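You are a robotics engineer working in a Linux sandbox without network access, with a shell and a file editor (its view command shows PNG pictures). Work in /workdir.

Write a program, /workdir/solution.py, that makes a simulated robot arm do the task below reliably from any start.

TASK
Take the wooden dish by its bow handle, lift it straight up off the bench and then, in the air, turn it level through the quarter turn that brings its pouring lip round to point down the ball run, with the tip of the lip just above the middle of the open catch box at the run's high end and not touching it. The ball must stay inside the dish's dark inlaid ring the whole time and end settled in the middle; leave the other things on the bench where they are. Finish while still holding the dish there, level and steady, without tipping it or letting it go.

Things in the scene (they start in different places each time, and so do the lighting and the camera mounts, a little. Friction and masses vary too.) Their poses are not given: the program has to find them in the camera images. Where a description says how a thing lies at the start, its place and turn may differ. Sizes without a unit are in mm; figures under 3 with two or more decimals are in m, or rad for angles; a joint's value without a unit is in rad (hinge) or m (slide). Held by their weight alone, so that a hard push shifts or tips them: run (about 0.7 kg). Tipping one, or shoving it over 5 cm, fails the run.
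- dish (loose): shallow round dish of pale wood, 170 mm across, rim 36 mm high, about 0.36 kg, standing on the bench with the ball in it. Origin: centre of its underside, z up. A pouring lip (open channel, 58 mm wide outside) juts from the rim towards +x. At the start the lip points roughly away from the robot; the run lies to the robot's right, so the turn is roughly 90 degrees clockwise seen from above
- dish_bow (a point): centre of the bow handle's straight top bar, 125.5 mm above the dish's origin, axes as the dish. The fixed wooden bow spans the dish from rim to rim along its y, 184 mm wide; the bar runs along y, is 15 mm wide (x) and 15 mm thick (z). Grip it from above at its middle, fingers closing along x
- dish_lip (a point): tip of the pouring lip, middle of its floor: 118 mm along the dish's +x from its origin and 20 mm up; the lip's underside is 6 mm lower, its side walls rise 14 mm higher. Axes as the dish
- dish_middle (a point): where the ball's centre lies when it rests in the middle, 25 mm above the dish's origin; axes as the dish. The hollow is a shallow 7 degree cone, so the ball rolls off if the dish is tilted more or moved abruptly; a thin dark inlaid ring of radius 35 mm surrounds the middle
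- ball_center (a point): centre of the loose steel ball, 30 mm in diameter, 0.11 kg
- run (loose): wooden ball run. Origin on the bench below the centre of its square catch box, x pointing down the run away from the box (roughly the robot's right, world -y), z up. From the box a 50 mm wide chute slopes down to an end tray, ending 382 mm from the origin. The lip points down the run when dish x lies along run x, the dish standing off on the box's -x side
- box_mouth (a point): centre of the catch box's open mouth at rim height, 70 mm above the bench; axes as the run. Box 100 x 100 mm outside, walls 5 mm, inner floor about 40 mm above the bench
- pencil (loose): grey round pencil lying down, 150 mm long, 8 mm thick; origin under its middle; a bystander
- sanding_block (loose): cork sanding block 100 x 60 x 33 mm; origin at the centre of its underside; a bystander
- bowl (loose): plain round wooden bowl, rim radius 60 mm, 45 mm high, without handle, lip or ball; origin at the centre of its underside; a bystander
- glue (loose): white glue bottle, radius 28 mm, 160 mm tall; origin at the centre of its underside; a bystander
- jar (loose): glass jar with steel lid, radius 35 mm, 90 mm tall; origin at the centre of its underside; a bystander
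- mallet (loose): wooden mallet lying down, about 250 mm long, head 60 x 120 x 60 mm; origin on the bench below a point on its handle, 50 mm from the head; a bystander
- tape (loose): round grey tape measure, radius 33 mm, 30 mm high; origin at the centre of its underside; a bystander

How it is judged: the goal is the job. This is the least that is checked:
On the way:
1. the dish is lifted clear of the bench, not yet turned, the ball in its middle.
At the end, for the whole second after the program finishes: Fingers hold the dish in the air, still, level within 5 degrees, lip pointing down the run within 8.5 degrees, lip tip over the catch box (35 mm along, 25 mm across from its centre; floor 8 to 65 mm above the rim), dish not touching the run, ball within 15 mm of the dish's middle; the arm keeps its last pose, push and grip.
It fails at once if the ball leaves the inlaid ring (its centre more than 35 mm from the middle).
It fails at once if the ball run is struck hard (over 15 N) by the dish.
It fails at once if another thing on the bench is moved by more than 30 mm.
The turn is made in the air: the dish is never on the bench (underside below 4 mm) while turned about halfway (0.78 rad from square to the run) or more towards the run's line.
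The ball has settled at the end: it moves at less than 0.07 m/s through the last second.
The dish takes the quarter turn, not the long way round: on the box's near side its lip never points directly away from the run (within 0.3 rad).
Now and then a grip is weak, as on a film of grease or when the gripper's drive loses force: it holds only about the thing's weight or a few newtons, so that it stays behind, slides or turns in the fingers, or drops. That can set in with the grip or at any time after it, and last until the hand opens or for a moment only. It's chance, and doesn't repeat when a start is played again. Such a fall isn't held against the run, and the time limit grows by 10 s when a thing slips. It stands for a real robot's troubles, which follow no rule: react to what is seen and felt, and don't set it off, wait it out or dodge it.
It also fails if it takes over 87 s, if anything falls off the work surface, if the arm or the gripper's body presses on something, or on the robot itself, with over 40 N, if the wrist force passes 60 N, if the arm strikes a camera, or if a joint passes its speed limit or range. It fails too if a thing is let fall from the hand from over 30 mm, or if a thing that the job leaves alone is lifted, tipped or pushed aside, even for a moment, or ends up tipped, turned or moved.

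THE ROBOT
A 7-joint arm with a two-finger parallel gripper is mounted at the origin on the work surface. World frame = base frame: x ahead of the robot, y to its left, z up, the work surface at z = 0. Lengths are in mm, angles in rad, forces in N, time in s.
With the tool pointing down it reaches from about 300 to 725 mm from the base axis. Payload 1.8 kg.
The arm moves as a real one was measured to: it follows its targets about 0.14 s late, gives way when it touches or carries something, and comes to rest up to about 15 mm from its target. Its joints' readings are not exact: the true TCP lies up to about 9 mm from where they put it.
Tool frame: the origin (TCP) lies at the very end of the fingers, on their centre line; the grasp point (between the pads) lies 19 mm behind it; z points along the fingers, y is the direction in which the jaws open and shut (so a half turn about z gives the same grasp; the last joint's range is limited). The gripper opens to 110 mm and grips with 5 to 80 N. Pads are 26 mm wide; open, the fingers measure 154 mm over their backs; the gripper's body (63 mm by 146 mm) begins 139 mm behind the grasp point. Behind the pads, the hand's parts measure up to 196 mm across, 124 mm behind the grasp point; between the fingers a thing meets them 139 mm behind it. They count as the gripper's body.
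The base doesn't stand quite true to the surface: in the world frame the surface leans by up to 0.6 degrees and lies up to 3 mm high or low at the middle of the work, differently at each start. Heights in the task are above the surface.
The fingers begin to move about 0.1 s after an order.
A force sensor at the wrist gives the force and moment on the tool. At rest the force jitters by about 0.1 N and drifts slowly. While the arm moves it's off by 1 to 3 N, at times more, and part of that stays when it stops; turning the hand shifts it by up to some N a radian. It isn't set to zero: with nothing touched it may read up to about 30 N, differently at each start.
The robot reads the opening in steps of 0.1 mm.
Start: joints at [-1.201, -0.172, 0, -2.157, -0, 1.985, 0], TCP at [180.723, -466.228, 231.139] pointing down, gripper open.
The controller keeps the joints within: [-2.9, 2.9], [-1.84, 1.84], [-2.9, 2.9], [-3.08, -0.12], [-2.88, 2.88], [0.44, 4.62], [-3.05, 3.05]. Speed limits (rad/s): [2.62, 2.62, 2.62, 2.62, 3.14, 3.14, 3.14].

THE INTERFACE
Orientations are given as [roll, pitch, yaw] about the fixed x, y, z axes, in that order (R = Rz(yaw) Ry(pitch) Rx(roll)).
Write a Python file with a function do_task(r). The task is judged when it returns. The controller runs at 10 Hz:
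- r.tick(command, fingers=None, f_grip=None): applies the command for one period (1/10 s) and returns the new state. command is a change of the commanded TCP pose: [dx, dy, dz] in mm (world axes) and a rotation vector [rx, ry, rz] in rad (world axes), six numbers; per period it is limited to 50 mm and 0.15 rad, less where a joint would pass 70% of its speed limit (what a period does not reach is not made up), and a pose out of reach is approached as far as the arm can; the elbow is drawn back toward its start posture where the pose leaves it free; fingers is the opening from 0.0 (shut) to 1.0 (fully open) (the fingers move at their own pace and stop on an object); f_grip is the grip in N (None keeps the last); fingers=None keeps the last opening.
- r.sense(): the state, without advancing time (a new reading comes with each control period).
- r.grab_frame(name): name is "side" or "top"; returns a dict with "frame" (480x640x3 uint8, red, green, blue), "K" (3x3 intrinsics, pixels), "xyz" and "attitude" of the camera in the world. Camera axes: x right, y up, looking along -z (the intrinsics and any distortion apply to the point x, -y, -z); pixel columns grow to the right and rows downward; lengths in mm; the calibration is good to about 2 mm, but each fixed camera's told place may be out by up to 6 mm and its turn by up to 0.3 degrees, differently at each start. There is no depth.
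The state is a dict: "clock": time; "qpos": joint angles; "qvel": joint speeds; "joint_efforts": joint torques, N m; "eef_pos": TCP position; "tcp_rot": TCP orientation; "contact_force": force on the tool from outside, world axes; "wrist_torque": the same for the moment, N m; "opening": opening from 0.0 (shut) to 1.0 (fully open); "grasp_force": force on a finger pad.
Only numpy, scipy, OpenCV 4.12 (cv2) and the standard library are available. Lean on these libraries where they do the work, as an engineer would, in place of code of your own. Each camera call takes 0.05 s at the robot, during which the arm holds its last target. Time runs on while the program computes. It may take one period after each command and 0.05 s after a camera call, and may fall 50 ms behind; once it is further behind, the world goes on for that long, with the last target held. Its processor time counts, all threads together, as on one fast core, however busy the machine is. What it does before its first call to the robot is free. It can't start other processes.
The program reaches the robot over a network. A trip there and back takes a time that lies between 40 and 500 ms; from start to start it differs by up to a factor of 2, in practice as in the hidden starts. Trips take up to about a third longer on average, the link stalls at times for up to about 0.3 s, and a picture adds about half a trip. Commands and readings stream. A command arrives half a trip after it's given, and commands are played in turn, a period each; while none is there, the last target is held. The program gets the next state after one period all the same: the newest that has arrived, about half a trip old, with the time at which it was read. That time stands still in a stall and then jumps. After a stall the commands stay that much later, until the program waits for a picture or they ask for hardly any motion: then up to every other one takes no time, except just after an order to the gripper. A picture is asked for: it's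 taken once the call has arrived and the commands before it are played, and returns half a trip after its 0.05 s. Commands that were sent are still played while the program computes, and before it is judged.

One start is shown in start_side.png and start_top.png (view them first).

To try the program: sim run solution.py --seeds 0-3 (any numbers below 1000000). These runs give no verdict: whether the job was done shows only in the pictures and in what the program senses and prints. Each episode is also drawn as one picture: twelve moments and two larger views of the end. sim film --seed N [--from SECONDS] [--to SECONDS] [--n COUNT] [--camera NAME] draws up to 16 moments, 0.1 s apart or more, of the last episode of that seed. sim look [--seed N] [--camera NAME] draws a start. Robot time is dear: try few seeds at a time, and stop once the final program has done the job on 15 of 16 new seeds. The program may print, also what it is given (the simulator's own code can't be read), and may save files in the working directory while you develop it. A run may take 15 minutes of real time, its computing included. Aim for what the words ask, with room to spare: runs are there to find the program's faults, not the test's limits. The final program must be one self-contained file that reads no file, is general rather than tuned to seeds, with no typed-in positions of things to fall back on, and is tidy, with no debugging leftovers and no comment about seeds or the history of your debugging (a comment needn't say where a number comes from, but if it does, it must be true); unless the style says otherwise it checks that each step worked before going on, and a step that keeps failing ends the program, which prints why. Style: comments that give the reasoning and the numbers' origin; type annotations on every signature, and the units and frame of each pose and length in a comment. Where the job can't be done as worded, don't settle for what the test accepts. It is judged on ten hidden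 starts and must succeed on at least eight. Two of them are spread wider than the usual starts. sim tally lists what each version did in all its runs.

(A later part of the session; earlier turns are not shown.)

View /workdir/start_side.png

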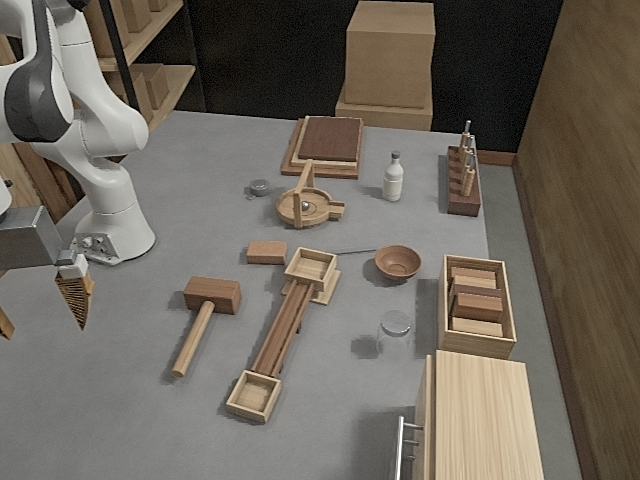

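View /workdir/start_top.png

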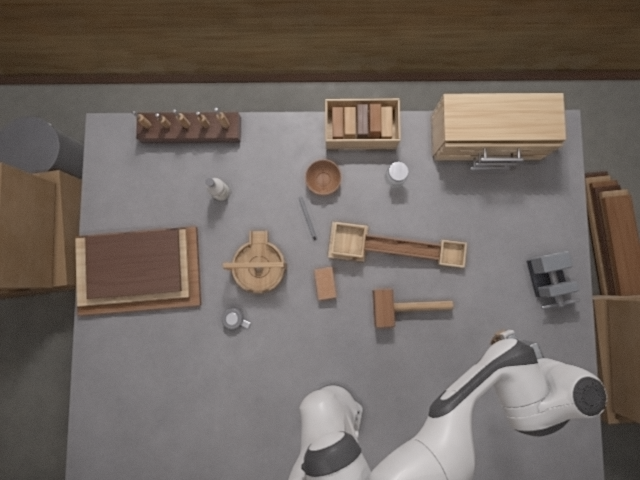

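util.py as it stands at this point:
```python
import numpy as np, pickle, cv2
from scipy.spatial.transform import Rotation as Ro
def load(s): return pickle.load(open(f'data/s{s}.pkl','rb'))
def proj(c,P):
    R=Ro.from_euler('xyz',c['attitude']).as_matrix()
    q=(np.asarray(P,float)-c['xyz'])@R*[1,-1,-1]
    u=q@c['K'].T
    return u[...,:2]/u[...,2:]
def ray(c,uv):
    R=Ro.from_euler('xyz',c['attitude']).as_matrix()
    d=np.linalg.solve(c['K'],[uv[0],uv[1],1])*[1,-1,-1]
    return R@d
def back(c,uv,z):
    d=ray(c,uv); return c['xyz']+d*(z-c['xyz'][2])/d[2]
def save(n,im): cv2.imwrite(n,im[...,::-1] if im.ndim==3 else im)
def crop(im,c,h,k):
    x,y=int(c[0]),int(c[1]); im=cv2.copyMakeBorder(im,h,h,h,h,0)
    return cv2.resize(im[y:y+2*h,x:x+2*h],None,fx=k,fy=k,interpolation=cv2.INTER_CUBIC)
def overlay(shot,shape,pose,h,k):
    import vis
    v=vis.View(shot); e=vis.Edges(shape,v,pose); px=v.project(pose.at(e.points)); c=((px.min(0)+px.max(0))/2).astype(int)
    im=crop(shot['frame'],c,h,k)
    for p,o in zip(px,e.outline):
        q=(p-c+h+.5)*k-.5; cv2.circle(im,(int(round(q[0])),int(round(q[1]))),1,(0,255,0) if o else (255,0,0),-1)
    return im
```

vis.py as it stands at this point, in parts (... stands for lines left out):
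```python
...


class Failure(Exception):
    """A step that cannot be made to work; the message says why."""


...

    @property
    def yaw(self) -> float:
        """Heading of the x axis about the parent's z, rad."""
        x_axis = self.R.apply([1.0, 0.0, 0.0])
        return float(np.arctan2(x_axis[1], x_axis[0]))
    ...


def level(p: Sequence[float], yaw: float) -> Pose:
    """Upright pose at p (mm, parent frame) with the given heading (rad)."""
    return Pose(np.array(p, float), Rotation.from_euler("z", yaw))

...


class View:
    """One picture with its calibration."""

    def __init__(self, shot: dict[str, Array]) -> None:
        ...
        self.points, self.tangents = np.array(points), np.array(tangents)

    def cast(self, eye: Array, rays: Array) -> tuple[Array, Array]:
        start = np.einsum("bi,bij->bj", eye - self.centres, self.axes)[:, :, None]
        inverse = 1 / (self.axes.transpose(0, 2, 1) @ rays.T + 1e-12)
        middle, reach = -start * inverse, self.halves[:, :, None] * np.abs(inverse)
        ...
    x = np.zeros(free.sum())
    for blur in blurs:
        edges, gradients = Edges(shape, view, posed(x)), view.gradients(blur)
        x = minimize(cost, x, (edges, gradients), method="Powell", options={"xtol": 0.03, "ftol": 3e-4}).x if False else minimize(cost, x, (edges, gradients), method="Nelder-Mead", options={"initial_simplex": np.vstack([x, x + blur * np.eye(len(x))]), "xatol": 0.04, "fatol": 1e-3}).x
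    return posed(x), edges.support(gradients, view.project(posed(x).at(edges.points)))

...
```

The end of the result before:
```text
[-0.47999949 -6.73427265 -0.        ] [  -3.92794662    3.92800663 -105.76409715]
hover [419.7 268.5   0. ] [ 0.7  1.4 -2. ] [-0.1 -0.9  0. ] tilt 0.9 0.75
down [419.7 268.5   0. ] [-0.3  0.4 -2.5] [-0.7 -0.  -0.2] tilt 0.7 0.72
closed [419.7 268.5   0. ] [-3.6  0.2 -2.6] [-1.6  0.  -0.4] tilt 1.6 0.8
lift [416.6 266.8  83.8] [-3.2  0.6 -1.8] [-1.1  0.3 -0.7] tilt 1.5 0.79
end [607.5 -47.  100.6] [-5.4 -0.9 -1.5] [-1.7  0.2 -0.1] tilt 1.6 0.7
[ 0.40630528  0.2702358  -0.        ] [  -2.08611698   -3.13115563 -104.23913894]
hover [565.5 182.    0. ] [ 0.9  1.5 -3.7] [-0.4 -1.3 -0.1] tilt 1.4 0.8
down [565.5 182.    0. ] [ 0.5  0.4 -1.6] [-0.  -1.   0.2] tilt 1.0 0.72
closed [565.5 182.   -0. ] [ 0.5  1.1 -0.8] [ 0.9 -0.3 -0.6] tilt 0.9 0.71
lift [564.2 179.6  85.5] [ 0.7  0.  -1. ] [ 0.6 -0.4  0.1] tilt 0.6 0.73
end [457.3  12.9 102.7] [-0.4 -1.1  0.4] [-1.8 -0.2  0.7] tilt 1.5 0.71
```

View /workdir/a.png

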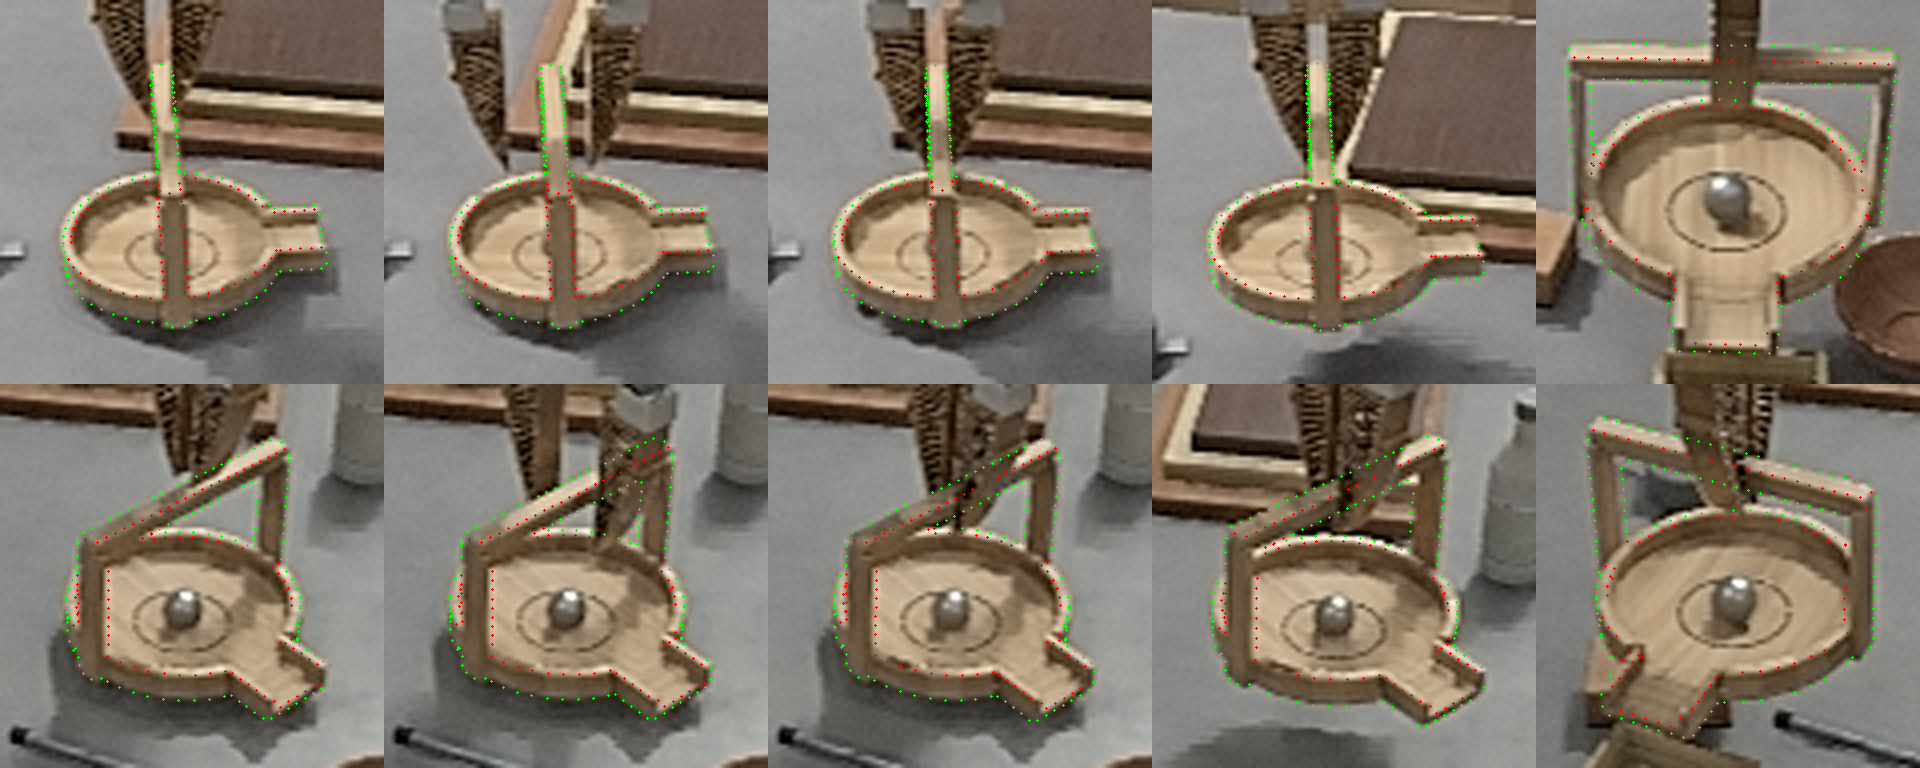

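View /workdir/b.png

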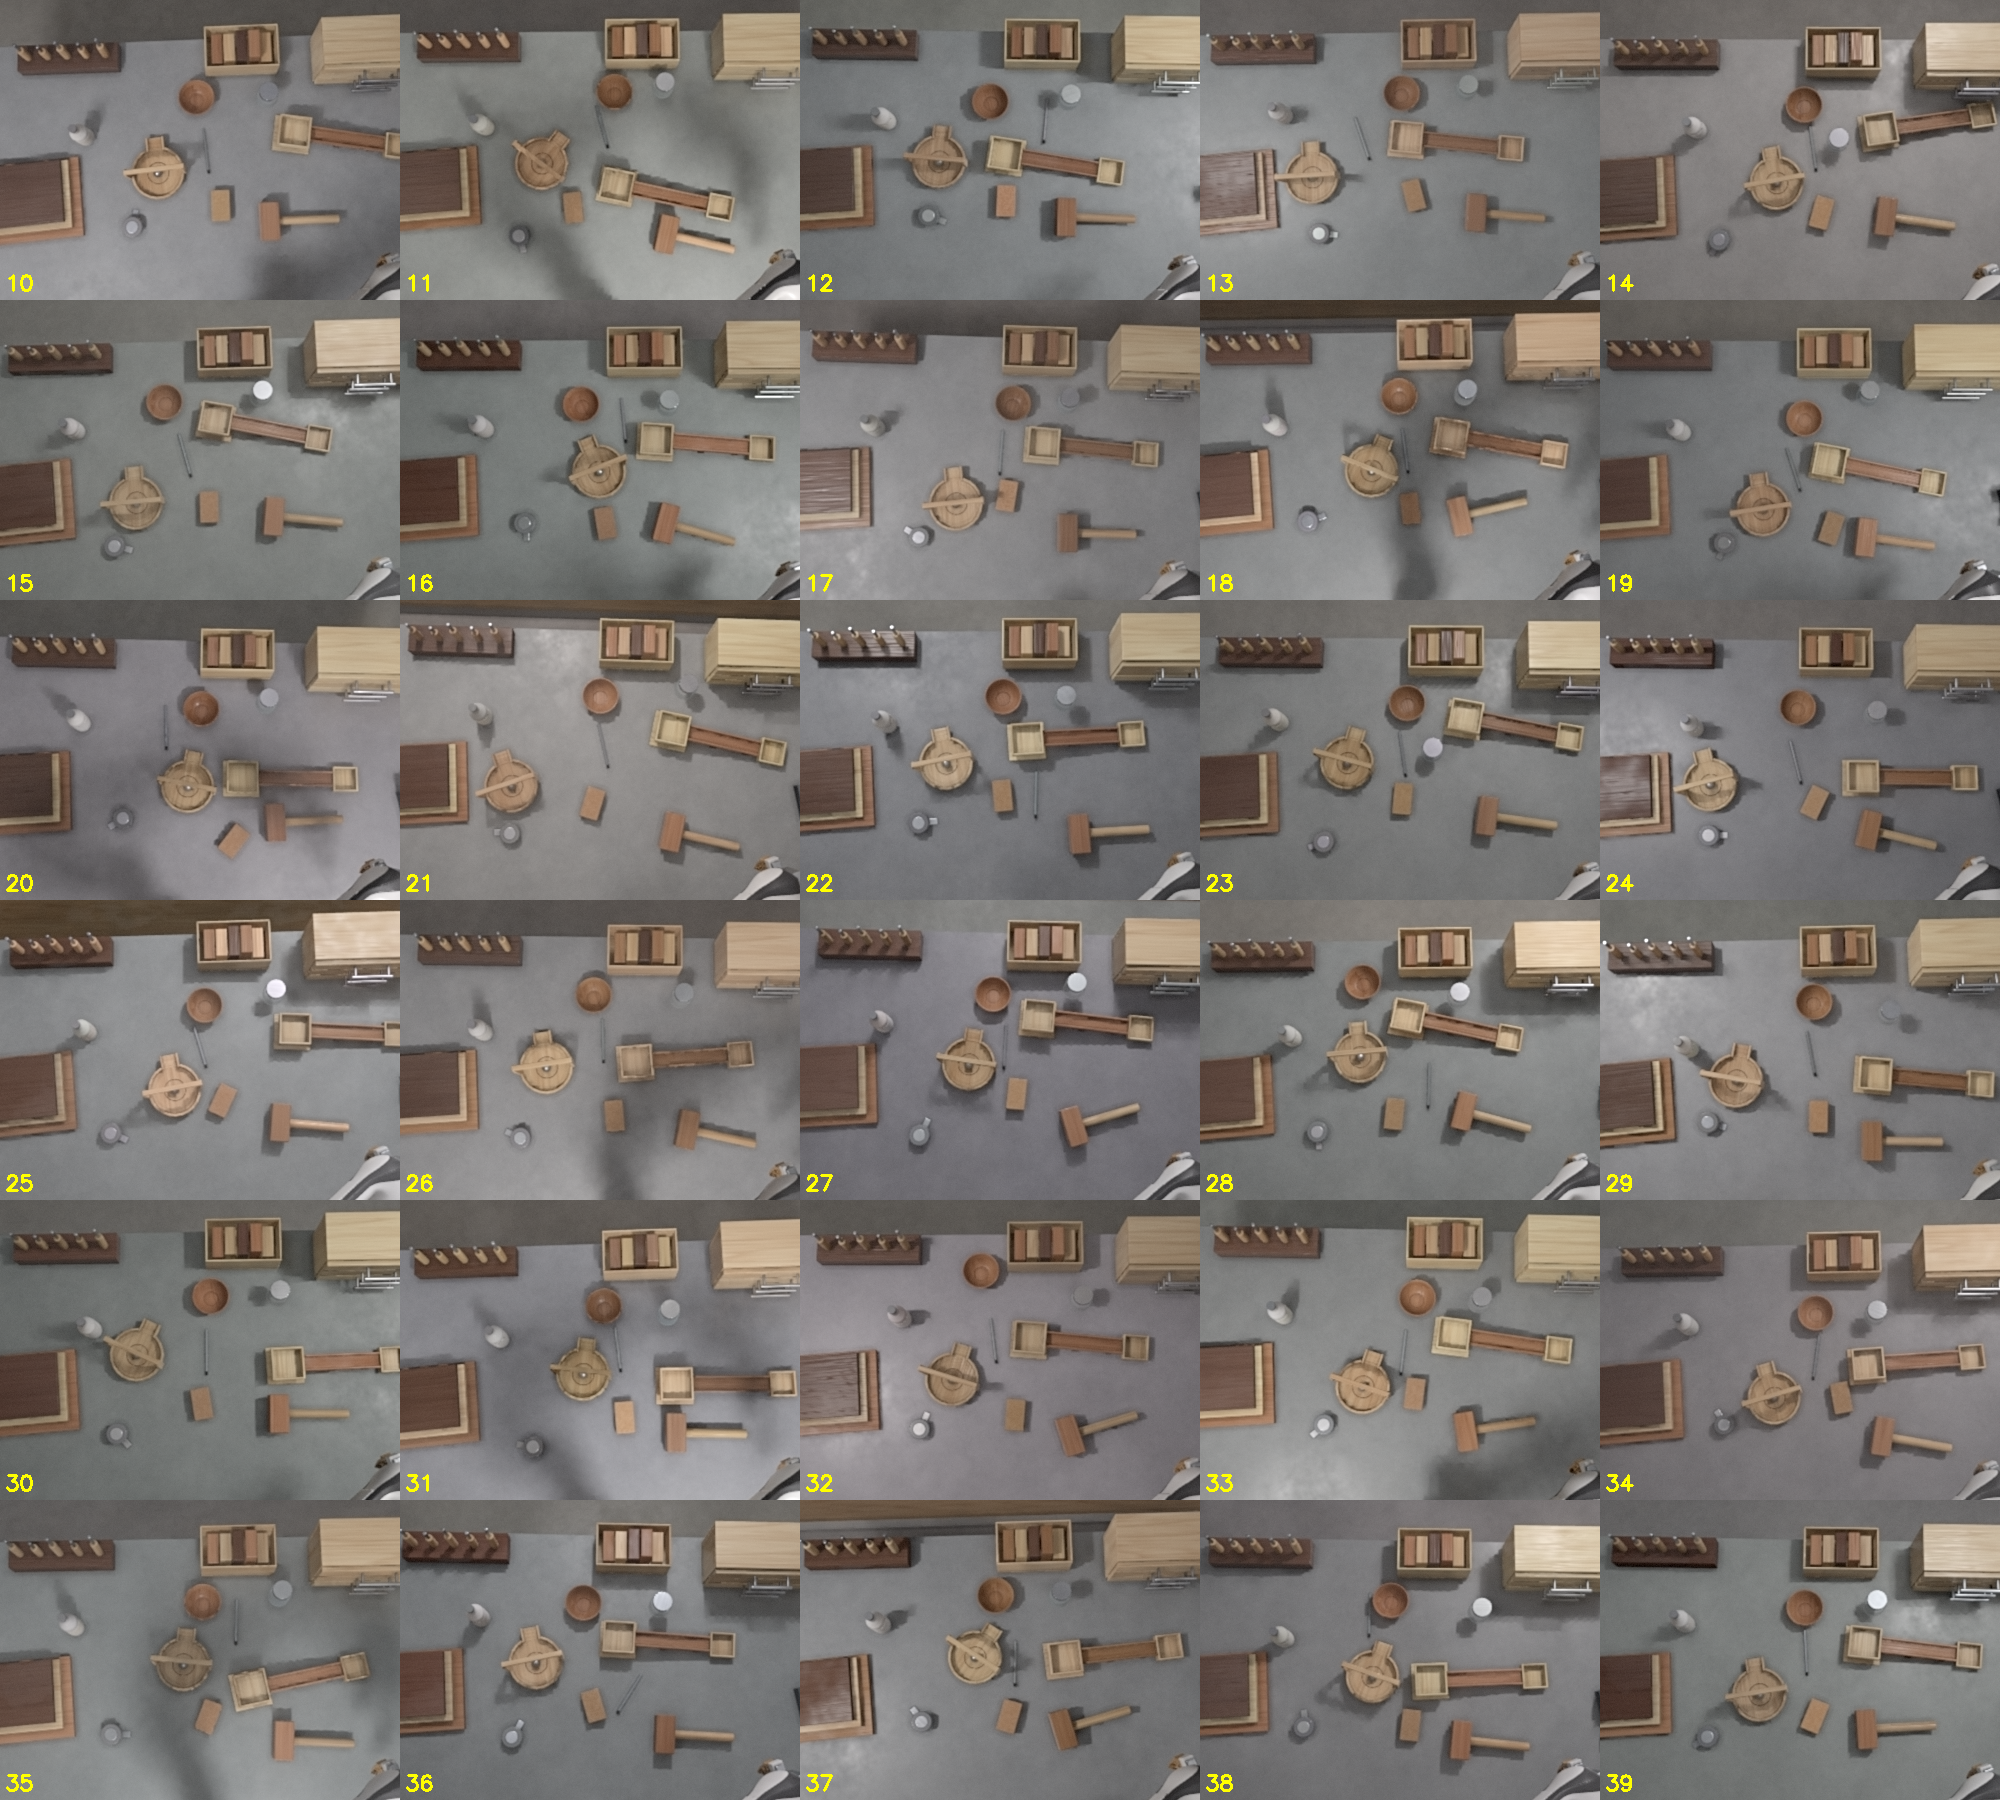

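```bash
cd /workdir; cat > solution.py <<'E'
"""Lift the dish by its bow, turn it in the air and hold its lip over the ball run's catch box.

The dish and the run are found by fitting block models to the edges in both cameras. The arm then
hides the dish from the top camera, so the side camera follows it. That camera also gives the goal,
so that its calibration error largely cancels between lip and box.

Lengths are in mm, angles in rad, forces in N and times in s. "World" is the robot's base frame.
"""
from __future__ import annotations

from dataclasses import dataclass
from typing import Any, Callable, Optional, Sequence

import cv2
import numpy as np
from scipy.optimize import minimize
from scipy.spatial.transform import Rotation

Array = np.ndarray
UP = np.array([0.0, 0.0, 1.0])

# Sizes from the task description.
BOW = np.array([0.0, 0.0, 125.5])  # middle of the bar, mm, dish frame
LIP = np.array([118.0, 0.0, 20.0])  # tip of the lip's floor, mm, dish frame
BAR_WIDTH = 15.0  # mm
BOX_RIM = 70.0  # mm above the bench
JAR_HEIGHT, JAR_RADIUS = 90.0, 35.0  # mm
FULL_OPENING = 110.0  # mm

# Heights of the dish's underside, mm above the bench.
HOLD_HEIGHT = 86.0  # lip floor 36 mm over the rim: the middle of the 8 to 65 mm asked for
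HOLD_HEIGHT_OVER_JAR = 102.0  # halfway between the jar's lid (90) and the highest hold allowed (115)
CARRY_HEIGHT = 110.0  # 20 mm over the jar; only the glue, on the side away from the run, is taller

TRAVEL_HEIGHT = 210.0  # TCP of the empty hand, mm, world: 50 mm over the glue bottle
GRIP_DEPTH = 23.0  # mm from TCP to the bar's middle: the pads' 19, and 4 more against height errors
GRIP, FIRM_GRIP = 45.0, 80.0  # N: ten times the load of 4.6 N; the gripper's most, for a slipping dish

# Peak speeds, (mm/s, rad/s). The 7 degree cone holds the ball up to g tan 7 = 1.2 m/s^2, and even a
# dead stop from 130 mm/s, as when the link stalls, rolls it only (5/7) v^2 / (2 * 1.2) = 5 mm.
GENTLE = (130.0, 0.8)
BRISK = (450.0, 1.3)  # empty hand: just under the controller's 50 mm and 0.15 rad a period
PERIOD = 0.1  # s

MIN_SUPPORT = 0.42  # edge support that counts as seen; true fits measured about 0.5 to 0.85
ATTEMPTS = 4  # about as many grips as fit into the time limit


class Failure(Exception):
    """A step that cannot be made to work; the message says why."""


class BadGrip(Exception):
    """The grip missed, weakened or slipped; a new one may work."""


# ---------------------------------------------------------------- geometry

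class Pose:
    """A frame within a parent frame, which is the world unless said otherwise."""

    def __init__(self, p: Sequence[float], R: Rotation) -> None:
        self.p = np.array(p, float)  # origin, mm, parent frame
        self.R = R  # own axes -> parent axes

    def __mul__(self, other: Pose) -> Pose:
        return Pose(self.at(other.p), self.R * other.R)

    def inv(self) -> Pose:
        return Pose(-self.R.inv().apply(self.p), self.R.inv())

    def at(self, points: Array) -> Array:
        """Points in this frame (mm) -> the same points in the parent frame (mm)."""
        return points @ self.R.as_matrix().T + self.p

    def shifted(self, by: Array) -> Pose:
        """This pose moved by a vector (mm, parent axes)."""
        return Pose(self.p + by, self.R)

    def at_height(self, z: float) -> Pose:
        """This pose moved vertically to z (mm, parent frame)."""
        return self.shifted((z - self.p[2]) * UP)

    @property
    def yaw(self) -> float:
        """Heading of the x axis about the parent's z, rad."""
        x_axis = self.R.as_matrix()[:, 0]
        return float(np.arctan2(x_axis[1], x_axis[0]))


def level(p: Sequence[float], yaw: float) -> Pose:
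    """Upright pose at p (mm, parent frame) with the given heading (rad)."""
    return Pose(p, Rotation.from_euler("z", yaw))


def gap(a: Pose, b: Pose) -> tuple[float, float]:
    """Distance (mm) and angle (rad) between two poses in the same frame."""
    return float(np.linalg.norm(a.p - b.p)), float((a.R * b.R.inv()).magnitude())


def grid(xs: Array, ys: Array, z: float = 0.0) -> Array:
    """Points of a horizontal grid (mm), indexed [y, x]."""
    return np.stack(np.meshgrid(xs, ys, [z]), -1)[:, :, 0]


ORIGIN = level((0, 0, 0), 0)
# TCP on the bar (mm, dish frame), jaws along the dish's x. Of the two ways round, this one keeps
# the last joint near the middle of its range through the turn.
GRASP = Pose(BOW - GRIP_DEPTH * UP, Rotation.from_euler("xyz", [np.pi, 0, np.pi / 2]))


# ---------------------------------------------------------------- models

BACKGROUND, WALL, TOP = 0, 1, 2  # what a ray meets first
Block = tuple[Pose, Array]  # centre (mm, object frame) and half sizes (mm)
Span = tuple[float, float]


def block(x: Span, y: Span, z: Span, frame: Pose = ORIGIN) -> Block:
    """A cuboid with these limits (mm) in `frame`, itself a pose in the object's frame."""
    limits = np.array([x, y, z], float)
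    return Pose(frame.at(limits.mean(1)), frame.R), np.ptp(limits, axis=1) / 2


class Shape:
    """An object made of blocks. Fillers only hide things: their edges are not real ones."""

    def __init__(self, name: str, blocks: Sequence[Block], fillers: Sequence[Block] = ()) -> None:
        self.name = name
        solid = [*blocks, *fillers]
        self.centres = np.array([pose.p for pose, _ in solid])  # mm, object frame
        self.axes = np.array([pose.R.as_matrix() for pose, _ in solid])
        self.halves = np.array([half for _, half in solid])  # mm
        points, tangents = [], []
        for pose, half in blocks:
            for axis in range(3):
                count = int(half[axis] / 4)  # a point every 8 mm, about 3 pixels
                for i in range(count):
                    for a, b in ((1, 1), (1, -1), (-1, 1), (-1, -1)):
                        points.append(pose.at(np.roll([(2 * i + 1) / count - 1, a, b], axis) * half))
                        tangents.append(pose.R.as_matrix()[:, axis])
        self.points, self.tangents = np.array(points), np.array(tangents)  # on edges, mm, object frame

    def cast(self, eye: Array, rays: Array) -> tuple[Array, Array]:
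        """Kind of face and distance (mm) met by unit rays from `eye` (mm, object frame); slab test."""
        start = np.einsum("bi,bij->bj", eye - self.centres, self.axes)[:, :, None]
        inverse = 1 / (self.axes.transpose(0, 2, 1) @ rays.T + 1e-12)
        middle, reach = -start * inverse, self.halves[:, :, None] * np.abs(inverse)
        entries = middle - reach
        entry = entries.max(1)
        entry[entry > (middle + reach).min(1)] = np.inf
        first, index = entry.argmin(0), np.arange(len(rays))
        depth = entry[first, index]
        face = np.where(entries[first, :, index].argmax(1) == 2, TOP, WALL)
        return np.where(np.isfinite(depth), face, BACKGROUND), depth


def dish_shape() -> Shape:
    """The dish (mm, dish frame). Sizes that the task does not give were fitted to pictures."""
    rim = [block((78.5, 85), (-11.2, 11.2), (13, 36), level((0, 0, 0), angle))
           for angle in np.radians(np.linspace(26, 334, 22))]
    floor = [block((-80, 80), (-21, 21), (13, 20), level((0, 0, 0), angle))
             for angle in np.radians(np.arange(0, 180, 30))]
    lip = [block((78, 118), (-29, 29), (14, 20))]
    bow = [block((-7.5, 7.5), (-92, 92), (118, 133))]
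    for side in (1, -1):
        lip.append(block((78, 118), (23 * side, 29 * side), (14, 34)))
        bow.append(block((-9, 9), (80 * side, 92 * side), (14, 126)))
    return Shape("dish", rim + lip + bow, floor)


def open_box(x: float, half: float, bottom: float, floor: float, rim: float) -> list[Block]:
    """A square box with 5 mm walls, centred at x; all in mm, run frame."""
    walls = [block((half - 5, half), (-half, half), (bottom, rim), level((x, 0, 0), k * np.pi / 2))
             for k in range(4)]
    return [*walls, block((x - half + 5, x + half - 5), (5 - half, half - 5), (bottom, floor))]


def run_shape() -> Shape:
    """The ball run (mm, run frame). Sizes that the task does not give were fitted to pictures."""
    slope = Pose((50, 0, 40), Rotation.from_euler("y", 0.1))
    chute = [block((0, 250), (-20, 20), (-5, 0), slope)]
    chute += [block((0, 250), (20 * side, 25 * side), (-5, 14), slope) for side in (1, -1)]
    foot = block((-60, 60), (-60, 60), (0, 8))
    catch_box, tray = open_box(0, 50, 35, 40, BOX_RIM), open_box(342, 40, 0, 5, 29)
    return Shape("ball run", [foot, *catch_box, *chute, *tray])


DISH, RUN = dish_shape(), run_shape()


# ---------------------------------------------------------------- vision

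class View:
    """One picture with its calibration."""

    def __init__(self, shot: dict[str, Array]) -> None:
        self.K = np.asarray(shot["K"], float)
        self.eye = np.asarray(shot["xyz"], float)  # mm, world
        self.axes = Rotation.from_euler("xyz", shot["attitude"]).as_matrix() * [1, -1, -1]
        rgb = shot["frame"].astype(np.float32)
        self.grey = cv2.cvtColor(rgb, cv2.COLOR_RGB2GRAY)
        self.warmth = rgb[..., 0] - rgb[..., 2]  # high on wood, near zero on the bench and on steel

    def project(self, points: Array) -> Array:
        """Points (mm, world) -> pixels."""
        h = (points - self.eye) @ self.axes @ self.K.T
        return h[..., :2] / h[..., 2:]

    def rays(self, pixels: Array) -> Array:
        """Pixels -> unit directions, world axes."""
        d = np.c_[pixels, np.ones(len(pixels))] @ np.linalg.inv(self.K).T @ self.axes.T
        return d / np.linalg.norm(d, axis=1, keepdims=True)

    def gradients(self, blur: float) -> Array:
        """Levels per pixel after a blur (pixels); channels: grey x, warmth x, grey y, warmth y."""
        both = cv2.GaussianBlur(np.dstack([self.grey, self.warmth]), (0, 0), blur)
        return np.dstack([cv2.Sobel(both, -1, dx, 1 - dx, ksize=1, scale=0.5) for dx in (1, 0)])


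def sample(image: Array, pixels: Array) -> Array:
    """The image interpolated at a list or a table of pixels; zero outside it."""
    table = np.array(pixels, np.float32, ndmin=3)
    return cv2.remap(image, table, None, cv2.INTER_LINEAR).reshape(pixels.shape[:-1] + image.shape[2:])


class Edges:
    """The edge points of a shape that a view should show at about the given pose (mm, world)."""

    def __init__(self, shape: Shape, view: View, pose: Pose) -> None:
        pixels = view.project(pose.at(shape.points))
        along = view.project(pose.at(shape.points + shape.tangents)) - pixels
        length = np.linalg.norm(along, axis=1) + 1e-9
        normals = along[:, ::-1] * [1, -1] / length[:, None]
        eye = pose.inv().at(view.eye)  # mm, object frame
        # An edge shows where the rays just either side of it meet different kinds of face.
        (ahead, _), (_, depth), (behind, _) = (
            shape.cast(eye, pose.R.inv().apply(view.rays(pixels + side * normals)))
            for side in (0.8, 0.0, -0.8))
        hidden = depth < np.linalg.norm(shape.points - eye, axis=1) - 1
        inside = np.all((pixels > 3) & (pixels < np.array(view.grey.shape[::-1]) - 4), axis=1)
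        keep = (ahead != behind) & ~hidden & inside
        self.points = shape.points[keep]  # mm, object frame
        self.normals = (normals * np.sign(ahead - behind)[:, None])[keep]  # into the wood or the top face
        self.weights = length[keep] / (length[keep].sum() + 1e-9)
        self.outline = (np.minimum(ahead, behind) == BACKGROUND)[keep]
        self.view = view

    def support(self, gradients: Array, pose: Pose) -> float:
        """How well the picture bears these edges out at a pose (mm, world): about 0 (not) to 1.

        Top faces are brighter than walls; at the outline, brightness may step either way but warmth
        rises. tanh caps each point's say, so that fingers or a neighbour can't drag the fit.
        """
        if not len(self.points):
            return 0.0
        g = sample(gradients, self.view.project(pose.at(self.points)))
        grey, warmth = (g[:, :2] * self.normals[:, :1] + g[:, 2:] * self.normals[:, 1:]).T
        step = np.tanh(grey / 20)
        outline = 0.5 * np.abs(step) + 0.7 * np.tanh(warmth / 10)
        return float(np.where(self.outline, outline, step) @ self.weights)


# How far a fit may be from its guess: x, y, z (mm) and turns about them (rad), world axes; 0 is fixed.
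ON_BENCH = np.array([20, 20, 0, 0, 0, 0.3])
IN_AIR = np.array([15, 15, 5, 0.1, 0.1, 0.1])


def fit(shape: Shape, view: View, guess: Pose, spread: Array) -> tuple[Pose, float]:
    """The pose near a guess (both mm, world) that the view supports best, and that support."""
    free = spread > 0
    unit = np.array([3, 3, 3, 0.03, 0.03, 0.03])[free]  # mm and rad that move an edge by about a pixel

    def posed(x: Array) -> Pose:
        change = np.zeros(6)
        change[free] = x * unit
        return Pose(guess.p + change[:3], Rotation.from_rotvec(change[3:]) * guess.R)

    def cost(x: Array, edges: Edges, gradients: Array) -> float:
        # The weak pull to the guess only decides what a single view can't, mainly the range.
        return 0.002 * np.sum((x * unit / spread[free]) ** 2) - edges.support(gradients, posed(x))

    # Parallel edges make false optima, so a grid of +-30 mm comes before the coarse-to-fine descent.
    coarse = Edges(shape, view, guess), view.gradients(1.2)
    steps = np.linspace(-10, 10, 15)
    starts = [np.r_[i, j, np.zeros(len(unit) - 2)] for i in steps for j in steps]
    x = starts[int(np.argmin([cost(start, *coarse) for start in starts]))]
    for blur in (1.6, 1.0, 0.6):
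        edges, gradients = Edges(shape, view, posed(x)), view.gradients(blur)
        options = {"initial_simplex": np.vstack([x, x + blur * np.eye(len(x))]), "xatol": 0.04, "fatol": 1e-3}
        x = minimize(cost, x, (edges, gradients), method="Nelder-Mead", options=options).x
    return posed(x), edges.support(gradients, posed(x))


def candidates(shape: Shape, top: View, count: int = 8) -> list[Pose]:
    """Distinct poses on the bench (mm, world) where the top view has wood in the shape's plan."""
    cell = 4.0  # mm, a little over a pixel
    # All of the bench that matters (mm, world), mapped at about the height of the rims.
    plane = grid(np.arange(100, 1000, cell), np.arange(-850, 700, cell), 30.0)
    tint = sample(top.warmth / (cv2.GaussianBlur(top.grey, (0, 0), 1.5) + 10), top.project(plane))
    bench = float(np.percentile(tint, 30))  # most of the map is bare bench; this takes out the light's colour
    wood = np.clip((tint - bench - 0.06) / 0.12, 0, 1)

    middle = (shape.points.min(0) + shape.points.max(0)) / 2 * [1, 1, 0]  # mm, object frame
    half = int(np.linalg.norm((shape.points - middle)[:, :2], axis=1).max() / cell) + 7
    ticks = np.arange(-half, half + 1) * cell
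    far = 1e5  # mm; seen from so high up, the shape shows its plan
    faces, _ = shape.cast(middle + far * UP, grid(ticks, ticks).reshape(-1, 3) / far - UP)
    plan = (faces != BACKGROUND).reshape(len(ticks), -1).astype(np.float32)
    margin = cv2.dilate(plan, cv2.getStructuringElement(cv2.MORPH_ELLIPSE, (11, 11))) - plan
    template = plan / plan.sum() - margin / margin.sum()  # wood inside, bare bench around

    scores, poses = [], []
    for degrees in range(-180, 180, 4):
        turned = cv2.warpAffine(template, cv2.getRotationMatrix2D((half, half), -degrees, 1), template.shape)
        _, score, _, (i, j) = cv2.minMaxLoc(cv2.filter2D(wood, -1, turned, borderType=cv2.BORDER_REPLICATE))
        scores.append(score)
        poses.append(level(plane[j, i], np.radians(degrees)).at_height(0) * level(-middle, 0))
    best: list[Pose] = []
    for index in np.argsort(scores)[::-1]:
        if all(distance > 40 or angle > 0.3 for distance, angle in (gap(poses[index], b) for b in best)):
            best.append(poses[index])
    return best[:count]


def locate(shape: Shape, top: View, side: View) -> tuple[Pose, Pose]:
    """A shape's pose on the bench (mm, world) as the top and as the side camera see it."""
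    poses, supports = zip(*(fit(shape, top, guess, ON_BENCH) for guess in candidates(shape, top)))
    from_top = poses[int(np.argmax(supports))]
    from_side, support = fit(shape, side, from_top, ON_BENCH)
    if support < MIN_SUPPORT:
        raise Failure(f"the {shape.name} is not to be seen standing on the bench")
    return from_top, from_side


def lid_support(views: Sequence[View], centres: Array) -> Array:
    """For each place (mm, world): how clearly the views show the edge of the jar's lid there, 0 to 1."""
    angles = np.linspace(0, 2 * np.pi, 32, endpoint=False)
    circle = JAR_RADIUS * np.c_[np.cos(angles), np.sin(angles), np.zeros(32)]
    supports = []
    for view in views:
        pixels = view.project(centres[:, None] + circle)
        along = np.roll(pixels, 1, axis=1) - np.roll(pixels, -1, axis=1)
        along /= np.linalg.norm(along, axis=2, keepdims=True)
        g = sample(view.gradients(1.0), pixels)[..., ::2]
        # Steel on a grey bench can be faint, so what counts is the gradient's direction, not its size.
        square, parallel = np.sum(g * g, axis=2), np.sum(g * along, axis=2) ** 2
        supports.append(((square - 2 * parallel) / (square + 2)).mean(1))
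    return np.mean(supports, axis=0)


def jar_under(dish: Pose, views: Sequence[View]) -> bool:
    """Whether the jar may stand below a dish held at this pose (mm, world)."""
    reach = 130.0  # mm: the two radii, 85 and 35, and some to spare
    ticks = np.arange(-reach, reach, 3.0)
    offsets = grid(ticks, ticks).reshape(-1, 3)
    centres = dish.at_height(JAR_HEIGHT).p + offsets[np.linalg.norm(offsets, axis=1) < reach]
    return bool(lid_support(views, centres).max() > 0.4)


def ball_offset(side: View, dish: Pose) -> float:
    """Distance (mm) of the ball from the middle of a dish (mm, world): its least wood-coloured spot."""
    ticks = np.arange(-50.0, 51.0)
    spots = grid(ticks, ticks, 25.0).reshape(-1, 3)  # ball centres, mm, dish frame
    radii = np.linalg.norm(spots[:, :2], axis=1)
    warmth, grey = (sample(cv2.GaussianBlur(image, (0, 0), 3), side.project(dish.at(spots)))
                    for image in (side.warmth, side.grey))
    return float(radii[np.where(radii < 50, warmth / (grey + 10), np.inf).argmin()])


@dataclass
class Scene:
    """What was found on the bench. Poses are in mm, in the world as the side camera has it."""

    dish: Pose  # standing on the bench
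    goal: Pose  # of the dish, with its lip over the box
    side_error: Array  # mm, world axes: how far the side camera is thought to misplace the dish


def survey(top: View, side: View) -> Scene:
    """Find the dish and its goal in two pictures that the arm does not block."""
    dish_from_top, dish = locate(DISH, top, side)
    run_from_top, run = locate(RUN, top, side)
    goal = run * level((-LIP[0], 0, HOLD_HEIGHT), 0)
    top.eye = top.eye + run.p - run_from_top.p  # make the cameras agree at the box, to look there with both
    if jar_under(goal, (top, side)):
        goal = goal.at_height(HOLD_HEIGHT_OVER_JAR)
    # The two calibration errors are independent and of like size, so the mean is the best guess.
    return Scene(dish, goal, (dish.p - dish_from_top.p) / 2)


# ---------------------------------------------------------------- arm

class Arm:
    """Smooth motion of a soft arm over a late link."""

    def __init__(self, robot: Any) -> None:
        self.robot = robot
        self.states = [robot.sense()]
        self.target = self.tcp  # commanded TCP pose, mm, world
        self.home = self.tcp  # mm, world; here the arm blocks neither camera
        self.watch: Optional[Callable[[], None]] = None  # called after each period; raises to stop a move

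    @property
    def tcp(self) -> Pose:
        """The newest TCP reading, mm, world."""
        return Pose(self.states[-1]["eef_pos"], Rotation.from_euler("xyz", self.states[-1]["tcp_rot"]))

    @property
    def opening(self) -> float:
        """The newest reading of the gap between the pads, mm."""
        return float(self.states[-1]["opening"]) * FULL_OPENING

    def felt(self, key: str, count: int = 1) -> Array:
        """Mean of a quantity over the newest readings."""
        return np.mean([state[key] for state in self.states[-count:]], axis=0)

    def look(self, camera: str) -> View:
        return View(self.robot.grab_frame(camera))

    def step(self, target: Pose, opening: Optional[float] = None, grip: Optional[float] = None) -> None:
        """One period towards a commanded pose (mm, world), with an opening (mm) and a grip (N) if given."""
        change = np.r_[target.p - self.target.p, (target.R * self.target.R.inv()).as_rotvec()]
        fingers = None if opening is None else opening / FULL_OPENING
        state = self.robot.tick(change, fingers=fingers, f_grip=grip)
        self.target = target
        if state["clock"] > self.states[-1]["clock"]:  # a stalled link repeats its last reading
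            self.states.append(state)
        if self.watch:
            self.watch()

    def hold(self, seconds: float, opening: Optional[float] = None, grip: Optional[float] = None) -> None:
        """Keep the commanded pose, with an opening (mm) and a grip (N) if given."""
        for index in range(round(seconds / PERIOD)):
            self.step(self.target, *((opening, grip) if index == 0 else ()))

    def rest(self) -> None:
        """Wait until the last command has taken effect and the TCP stands still."""
        self.hold(0.6)  # the longest round trip and the arm's own lag, roughly
        for _ in range(20):
            if np.ptp([state["eef_pos"] for state in self.states[-3:]], axis=0).max() < 0.4:  # mm
                return
            self.hold(PERIOD)

    def sweep(self, target: Pose, speed: tuple[float, float]) -> None:
        """Take the commanded pose to `target` (mm, world) on a straight minimum-jerk path."""
        start = self.target
        yaw = target.yaw - start.yaw  # not wrapped: the way through +-pi would run the last joint out of range
        lean = (Rotation.from_euler("z", -yaw) * target.R * start.R.inv()).as_rotvec()
        distance = np.linalg.norm(target.p - start.p)
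        # Minimum jerk peaks at 1.875 times its mean speed. No move is under 0.8 s, which keeps
        # a gentle one below 0.5 m/s^2.
        seconds = max(0.8, 1.875 * distance / speed[0], 1.875 * abs(yaw) / speed[1])
        for t in np.linspace(0, 1, int(np.ceil(seconds / PERIOD)) + 1)[1:]:
            s = t ** 3 * (10 - 15 * t + 6 * t ** 2)
            turn = Rotation.from_euler("z", s * yaw) * Rotation.from_rotvec(s * lean)
            self.step(Pose(start.p + s * (target.p - start.p), turn * start.R))

    def move(self, goal: Pose, speed: tuple[float, float] = GENTLE) -> None:
        """From rest to rest at a TCP pose (mm, world), adding the arm's present sag to the command."""
        tcp = self.tcp
        self.sweep(Pose(goal.p + self.target.p - tcp.p, self.target.R * tcp.R.inv() * goal.R), speed)
        self.rest()


# ---------------------------------------------------------------- the job

def find_things(arm: Arm) -> Scene:
    """Survey the bench, with a second pair of pictures if the first won't do."""
    try:
        return survey(arm.look("top"), arm.look("side"))
    except Failure:
        return survey(arm.look("top"), arm.look("side"))


def straddle_bar(arm: Arm, grasp: Pose) -> None:
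    """Bring the open fingers down either side of the bar, to a TCP pose (mm, world)."""
    arm.hold(PERIOD, 75.0, GRIP)  # 30 mm free on each side, more than camera and arm errors add up to
    if np.linalg.norm((arm.tcp.p - grasp.p)[:2]) > 25:  # mm; any nearer and the hand is over the dish already
        arm.sweep(grasp.at_height(TRAVEL_HEIGHT), BRISK)
    arm.sweep(grasp.shifted(55 * UP), BRISK)  # fingertips 25 mm over the bar
    arm.rest()
    unloaded = arm.felt("contact_force", 3)  # N, world axes

    def stop_on_contact() -> None:
        if np.linalg.norm(arm.felt("contact_force", 2) - unloaded) > 6:  # N, twice the error in motion
            raise BadGrip("the fingers met something on the way down")

    arm.watch = stop_on_contact
    for _ in range(3):
        arm.move(grasp)
        distance, angle = gap(arm.tcp, grasp)
        if distance < 3 and angle < 0.02:  # mm, rad: about as close as the joints' friction allows
            break
    arm.watch = None
    if distance > 8:  # mm; more would leave too little of the pads on the bar
        raise BadGrip(f"the hand stopped {distance:.0f} mm short of the bar")


def close_on_bar(arm: Arm) -> None:
    """Close slowly and centre the hand by touch, so that one finger doesn't tip the dish."""
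    lever = 0.3  # m from the wrist sensor to the pads, from the ratio of moment to force in a touch
    jaw_axis = arm.tcp.R.as_matrix()[:, 1]  # world axes
    unloaded = arm.felt("wrist_torque", 3)  # N m; it shows a side push with far less noise than the force
    centred = False
    for opening in np.arange(50.0, BAR_WIDTH - 3, -1.4):  # mm: each finger moves at 7 mm/s
        arm.hold(PERIOD, opening)
        push = np.cross(UP, arm.felt("wrist_torque") - unloaded) @ jaw_axis / lever  # N
        if not centred and abs(push) > 0.25:
            # One finger has touched; the opening read at that moment tells how far off the bar is.
            centred = True
            offset = (arm.opening - BAR_WIDTH) / 2  # mm along the jaws
            if 2 < offset < 20:  # the arm gives way by 2 mm unasked; beyond 20 it can't be the bar
                arm.sweep(arm.target.shifted(np.sign(push) * offset * jaw_axis), GENTLE)
    arm.hold(0.3, 0.0)
    for _ in range(15):
        if arm.felt("grasp_force", 2) > 0.8 * GRIP:
            break
        arm.hold(PERIOD)
    if abs(arm.opening - BAR_WIDTH) > 6:  # mm; the pads sink in by about 2.5
        raise BadGrip(f"the fingers closed to {arm.opening:.0f} mm, not on the bar")
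    if arm.felt("grasp_force") < GRIP / 2:
        raise BadGrip("the grip did not build up")


class HeldDish:
    """The dish in the fingers. Its poses are in mm, in the world as the side camera has it."""

    def __init__(self, arm: Arm, standing: Pose) -> None:
        self.arm = arm
        self.pick_up = arm.target  # commanded TCP pose at which the bench bears the dish, mm, world
        self.standing, support = fit(DISH, arm.look("side"), standing, ON_BENCH)  # closing may have nudged it
        if support < MIN_SUPPORT:
            raise BadGrip("the dish is not to be seen in the fingers")
        # The bar is between the pads, so what is left over is the camera's and the arm's disagreement.
        self.bias = self.standing.at(BOW) - arm.tcp.at(-GRIP_DEPTH * UP)  # mm, world axes
        self.in_hand = arm.tcp.inv() * self.standing.shifted(-self.bias)  # mm, tool frame

    @property
    def pose(self) -> Pose:
        """Where the arm's readings put the dish."""
        return (self.arm.tcp * self.in_hand).shifted(self.bias)

    def check_held(self) -> None:
        if self.arm.opening < BAR_WIDTH / 2:
            raise BadGrip("the bar slipped out of the fingers")

    def check_grip(self) -> None:
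        self.check_held()
        if self.arm.felt("grasp_force") < GRIP / 2:
            raise BadGrip("the grip lost its force")

    def move(self, goal: Pose) -> None:
        """Carry the dish to a pose."""
        self.arm.move(goal.shifted(-self.bias) * self.in_hand.inv())

    def observe(self) -> tuple[View, float]:
        """Update the pose in the hand from a picture; returns it, and how far the dish has slipped (mm)."""
        side = self.arm.look("side")
        self.arm.hold(PERIOD)  # for a reading as new as the picture
        expected = self.pose
        seen, support = fit(DISH, side, expected, IN_AIR)
        if support < MIN_SUPPORT:
            raise BadGrip("the dish is not where the hand should hold it")
        # One view can't tell range, so only the shift across the line of sight is taken. It is taken
        # amid the fitted edges, where an error in the fitted tilt doesn't show.
        middle = 50 * UP  # mm, dish frame
        sight = side.rays(side.project(seen.at(middle))[None])[0]
        shift = seen.at(middle) - expected.at(middle)  # mm, world axes
        shift -= (shift @ sight) * sight
        # The fitted attitude is out by up to about 2 degrees; within 3, the arm's readings are the better guide.
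        angle = gap(seen, expected)[1]
        turned = angle > np.radians(3)
        attitude = seen.R if turned else expected.R
        dish = Pose(expected.at(middle) + shift - attitude.apply(middle), attitude)
        self.in_hand = self.arm.tcp.inv() * dish.shifted(-self.bias)
        return side, max(float(np.linalg.norm(shift)), angle * BOW[2] if turned else 0.0)

    def put_back(self) -> None:
        """Squeeze harder, turn back and set the dish down where it stood, the one place known to be free."""
        arm = self.arm
        arm.watch = self.check_held
        try:
            arm.hold(PERIOD, 0.0, FIRM_GRIP)
            above = self.pick_up.at_height(arm.target.p[2])  # mm, world
            distance, angle = gap(arm.target, above)
            if distance > 15 or angle > 0.1:  # mm, rad: more than the lift's corrections, so the carry has begun
                arm.sweep(above, GENTLE)
            arm.sweep(self.pick_up, GENTLE)
            arm.rest()
        except BadGrip:
            print("The dish left the fingers before it could be set down.")
        arm.watch = None


def lift(dish: HeldDish) -> None:
    """Straight up, with a look on the way to see that the dish comes along."""
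    dish.move(dish.standing.at_height(35.0))  # mm; the arm sags by about half of that as it takes the load
    _, slip = dish.observe()
    if slip > 4:  # mm; a firm grip shows up to about 2
        raise BadGrip(f"the dish slid {slip:.0f} mm in the fingers")
    for _ in range(2):
        dish.move(dish.standing.at_height(CARRY_HEIGHT))
        if dish.pose.p[2] > CARRY_HEIGHT - 8:  # mm, leaving 12 over the jar
            return
    raise BadGrip("the dish did not rise to its carrying height")


def present(dish: HeldDish, goal: Pose) -> None:
    """Turn the dish and bring it to its goal (mm, side camera's world); return once seen steady there."""
    dish.move(goal.at_height(CARRY_HEIGHT))
    dish.observe()  # a shift now needn't be a slip: a grip off the bar's middle shows only after the turn
    slips = 0
    for attempt in range(6):
        dish.move(goal)
        side, slip = dish.observe()
        if slip > 2.5:  # mm; between two such close views a firm grip shows about 1
            slips += 1
            if slips > 1:
                raise BadGrip("the dish keeps sliding in the fingers")
            dish.arm.hold(PERIOD, 0.0, FIRM_GRIP)
            continue
        error = goal.inv().at(dish.pose.at(LIP)) - LIP  # of the lip's tip, mm, run axes
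        angle, ball = gap(dish.pose, goal)[1], ball_offset(side, dish.pose)
        # Well inside the task's limits; eased a little if the joints' friction defeats small corrections.
        ease = 1 + 0.2 * attempt
        if np.all(np.abs(error) < np.array([8, 7, 4]) * ease) and angle < np.radians(1.8) * ease and ball < 12:
            print(f"Holding the dish: lip {error[0]:+.0f} mm along and {error[1]:+.0f} mm across the box's middle, "
                  f"{dish.pose.at(LIP)[2] - BOX_RIM:.0f} mm over its rim, {np.degrees(angle):.1f} degrees "
                  f"from level and in line, ball {ball:.0f} mm from the middle.")
            return
    raise Failure("the dish and its ball would not settle over the box")


def let_go_and_find_again(arm: Arm, scene: Scene) -> Scene:
    """Open the hand, rise clear and see where the dish now stands."""
    arm.hold(0.5, 75.0, GRIP)
    arm.sweep(arm.target.at_height(max(arm.target.p[2], BOW[2] + 40)), GENTLE)  # fingertips clear of the bar
    dish, support = fit(DISH, arm.look("side"), scene.dish, ON_BENCH)
    if support > MIN_SUPPORT + 0.15:  # a clear sight of it in its old place saves the trip home
        return Scene(dish, scene.goal, scene.side_error)
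    arm.sweep(arm.target.at_height(arm.home.p[2]), BRISK)
    arm.sweep(arm.home, BRISK)
    return find_things(arm)


def do_job(arm: Arm) -> None:
    scene = find_things(arm)
    for attempt in range(ATTEMPTS):
        if attempt:
            scene = let_go_and_find_again(arm, scene)
        dish = None
        try:
            straddle_bar(arm, scene.dish.shifted(-scene.side_error) * GRASP)
            close_on_bar(arm)
            dish = HeldDish(arm, scene.dish)
            arm.watch = dish.check_grip
            lift(dish)
            present(dish, scene.goal)
            return
        except BadGrip as trouble:
            print(f"Grip {attempt + 1} given up: {trouble}.")
            arm.watch = None
            if dish:
                dish.put_back()
    raise Failure(f"no grip held in {ATTEMPTS} attempts")


def do_task(r: Any) -> None:
    cv2.setNumThreads(1)  # all threads' time is charged, so more of them gain nothing
    try:
        do_job(Arm(r))
    except Failure as failure:
        print(f"Stopped: {failure}.")
E
cat > devtail.py <<'E'

import pickle as _pk
_do=do_task; _fit=fit; _obs=HeldDish.observe; _lid=lid_support
_L={'ticks':[],'frames':[],'fits':[]}
def fit(shape,view,guess,spread):
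    p,s=_fit(shape,view,guess,spread)
    if view.eye[2]<1200:
        _L['fits'].append((len(_L['frames'])-1,shape.name,p.p,p.R.as_rotvec(),s))
        print('  fit',shape.name,len(_L['ticks']),p.p.round(0),round(p.yaw,2),'d',(p.p-guess.p).round(1),(p.R*guess.R.inv()).as_rotvec(degrees=True).round(1),'sup %.2f'%s)
    return p,s
def lid_support(v,c):
    s=_lid(v,c); print('  lid %.2f'%s.max()); return s
def _o(self):
    a,b=_obs(self); print('    slip %.1f'%b); return a,b
HeldDish.observe=_o
class _P:
    def __init__(s,r): s.r=r
    def sense(s): return s.r.sense()
    def tick(s,c,**k):
        st=s.r.tick(c,**k); _L['ticks'].append(dict(st,c=c,**k)); return st
    def grab_frame(s,n):
        f=s.r.grab_frame(n); _L['frames'].append((n,len(_L['ticks']),f)); return f
def do_task(r):
    np.set_printoptions(suppress=True)
    try: _do(_P(r))
    finally:
        tag='%.2f'%_L['frames'][0][2]['xyz'][0]; print('tag',tag); _pk.dump(_L,open(f'/workdir/data/r_{tag}.pkl','wb'))
E
cat > t5.py <<'E'
from util import *; from solution import *
cv2.setNumThreads(1)
for s in range(4):
    d=load(s); top,side=View(d['top'][0]),View(d['side'][0]); sc=survey(top,side)
    c=grid(np.arange(400,850,3.),np.arange(-350,200,3.),90).reshape(-1,3); l=lid_support((top,side),c); b=c[l.argmax()]
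    print(s,sc.goal.p,b,l.max(),l[np.linalg.norm(c-b,axis=1)>50].max())
cal=dict(load(0)['top'][0],xyz=np.array([370,0,1505.]),attitude=np.array([.125,0,-1.571]))
for i,l in enumerate(open('looks.txt')):
    v=View(dict(cal,frame=cv2.imread(l.strip())[...,::-1].copy())); o=[]
    for sh in DISH,RUN:
        f=[fit(sh,v,g,ON_BENCH) for g in candidates(sh,v)]; k=np.argmax([a[1] for a in f]); p=f[k][0]
        o.append((int(k),p.p[:2].round().tolist(),round(p.yaw,2),round(f[k][1],2),round(max(a[1] for a in f if gap(a[0],p)[0]>8 or gap(a[0],p)[1]>.05),2)))
    print(i+10,*o)
E
OMP_NUM_THREADS=1 python3 t5.py
```

```text
0 [ 670.74594713 -111.81024263  102.        ] [ 784. -209.   90.] 0.586077065155646 0.5365588617128556
1 [611.68156797 -48.03190831 102.        ] [ 793. -284.   90.] 0.5059963225869291 0.45030360451522716
2 [459.76657569   8.58961072 102.        ] [ 712. -209.   90.] 0.5196588206801155 0.506904677341179
3 [479.88522675  40.26776794 102.        ] [748.  37.  90.] 0.4550827294259928 0.44380906437298845
10 (0, [505.0, 158.0], 0.11, 0.71, 0.48) (0, [633.0, -279.0], -1.69, 0.35, 0.19)
11 (2, [535.0, 209.0], -0.63, 0.65, 0.34) (0, [460.0, -27.0], -1.75, 0.57, 0.34)
12 (2, [543.0, 217.0], -0.08, 0.6, 0.45) (0, [560.0, 4.0], -1.72, 0.58, 0.31)
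13 (1, [491.0, 306.0], 0.07, 0.7, 0.38) (0, [616.0, 3.0], -1.66, 0.4, 0.23)
14 (0, [473.0, 96.0], 0.17, 0.65, 0.44) (0, [641.0, -236.0], -1.4, 0.49, 0.34)
15 (0, [410.0, 225.0], 0.08, 0.58, 0.41) (0, [676.0, -27.0], -1.74, 0.51, 0.29)
16 (3, [511.0, 28.0], 0.37, 0.63, 0.5) (0, [609.0, -161.0], -1.63, 0.52, 0.22)
17 (4, [407.0, 161.0], 0.1, 0.71, 0.49) (0, [594.0, -128.0], -1.62, 0.27, 0.21)
18 (0, [511.0, 112.0], -0.37, 0.66, 0.45) (0, [622.0, -141.0], -1.74, 0.38, 0.23)
19 (2, [388.0, 137.0], 0.16, 0.67, 0.47) (0, [540.0, -71.0], -1.76, 0.55, 0.28)
20 (2, [462.0, 59.0], -0.2, 0.64, 0.45) (0, [488.0, -105.0], -1.58, 0.43, 0.22)
21 (0, [463.0, 306.0], 0.34, 0.6, 0.36) (0, [643.0, -204.0], -1.77, 0.44, 0.28)
22 (2, [537.0, 195.0], 0.2, 0.78, 0.58) (0, [609.0, -65.0], -1.5, 0.55, 0.33)
23 (0, [539.0, 191.0], -0.27, 0.65, 0.45) (0, [682.0, -191.0], -1.74, 0.51, 0.32)
24 (1, [468.0, 310.0], 0.27, 0.77, 0.47) (0, [490.0, -188.0], -1.57, 0.44, 0.29)
25 (3, [451.0, 101.0], 0.19, 0.78, 0.54) (0, [640.0, -280.0], -1.6, 0.5, 0.28)
26 (0, [522.0, 194.0], 0.15, 0.71, 0.51) (0, [538.0, -93.0], -1.49, 0.46, 0.25)
27 (0, [534.0, 121.0], -0.15, 0.76, 0.56) (0, [683.0, -98.0], -1.66, 0.48, 0.32)
28 (0, [558.0, 150.0], 0.07, 0.68, 0.5) (0, [685.0, 0.0], -1.77, 0.52, 0.32)
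29 (5, [481.0, 227.0], -0.17, 0.79, 0.56) (0, [499.0, -215.0], -1.65, 0.51, 0.27)
30 (2, [564.0, 224.0], -0.43, 0.61, 0.34) (0, [532.0, -257.0], -1.52, 0.58, 0.3)
31 (2, [502.0, 76.0], -0.13, 0.65, 0.47) (0, [465.0, -221.0], -1.54, 0.5, 0.31)
32 (2, [484.0, 175.0], -0.29, 0.68, 0.53) (0, [615.0, -76.0], -1.65, 0.39, 0.21)
33 (0, [460.0, 140.0], -0.32, 0.76, 0.52) (0, [624.0, -149.0], -1.7, 0.44, 0.25)
34 (2, [426.0, 104.0], 0.27, 0.66, 0.47) (0, [528.0, -193.0], -1.48, 0.5, 0.3)
35 (0, [533.0, 74.0], -0.09, 0.55, 0.35) (0, [451.0, -143.0], -1.36, 0.55, 0.31)
36 (0, [539.0, 228.0], 0.2, 0.68, 0.49) (0, [615.0, -36.0], -1.62, 0.52, 0.28)
37 (0, [555.0, 102.0], -0.57, 0.75, 0.52) (0, [550.0, -184.0], -1.45, 0.45, 0.24)
38 (0, [494.0, 108.0], -0.34, 0.71, 0.51) (0, [480.0, -71.0], -1.52, 0.58, 0.36)
39 (0, [437.0, 150.0], 0.15, 0.61, 0.46) (0, [596.0, -185.0], -1.67, 0.55, 0.31)
```

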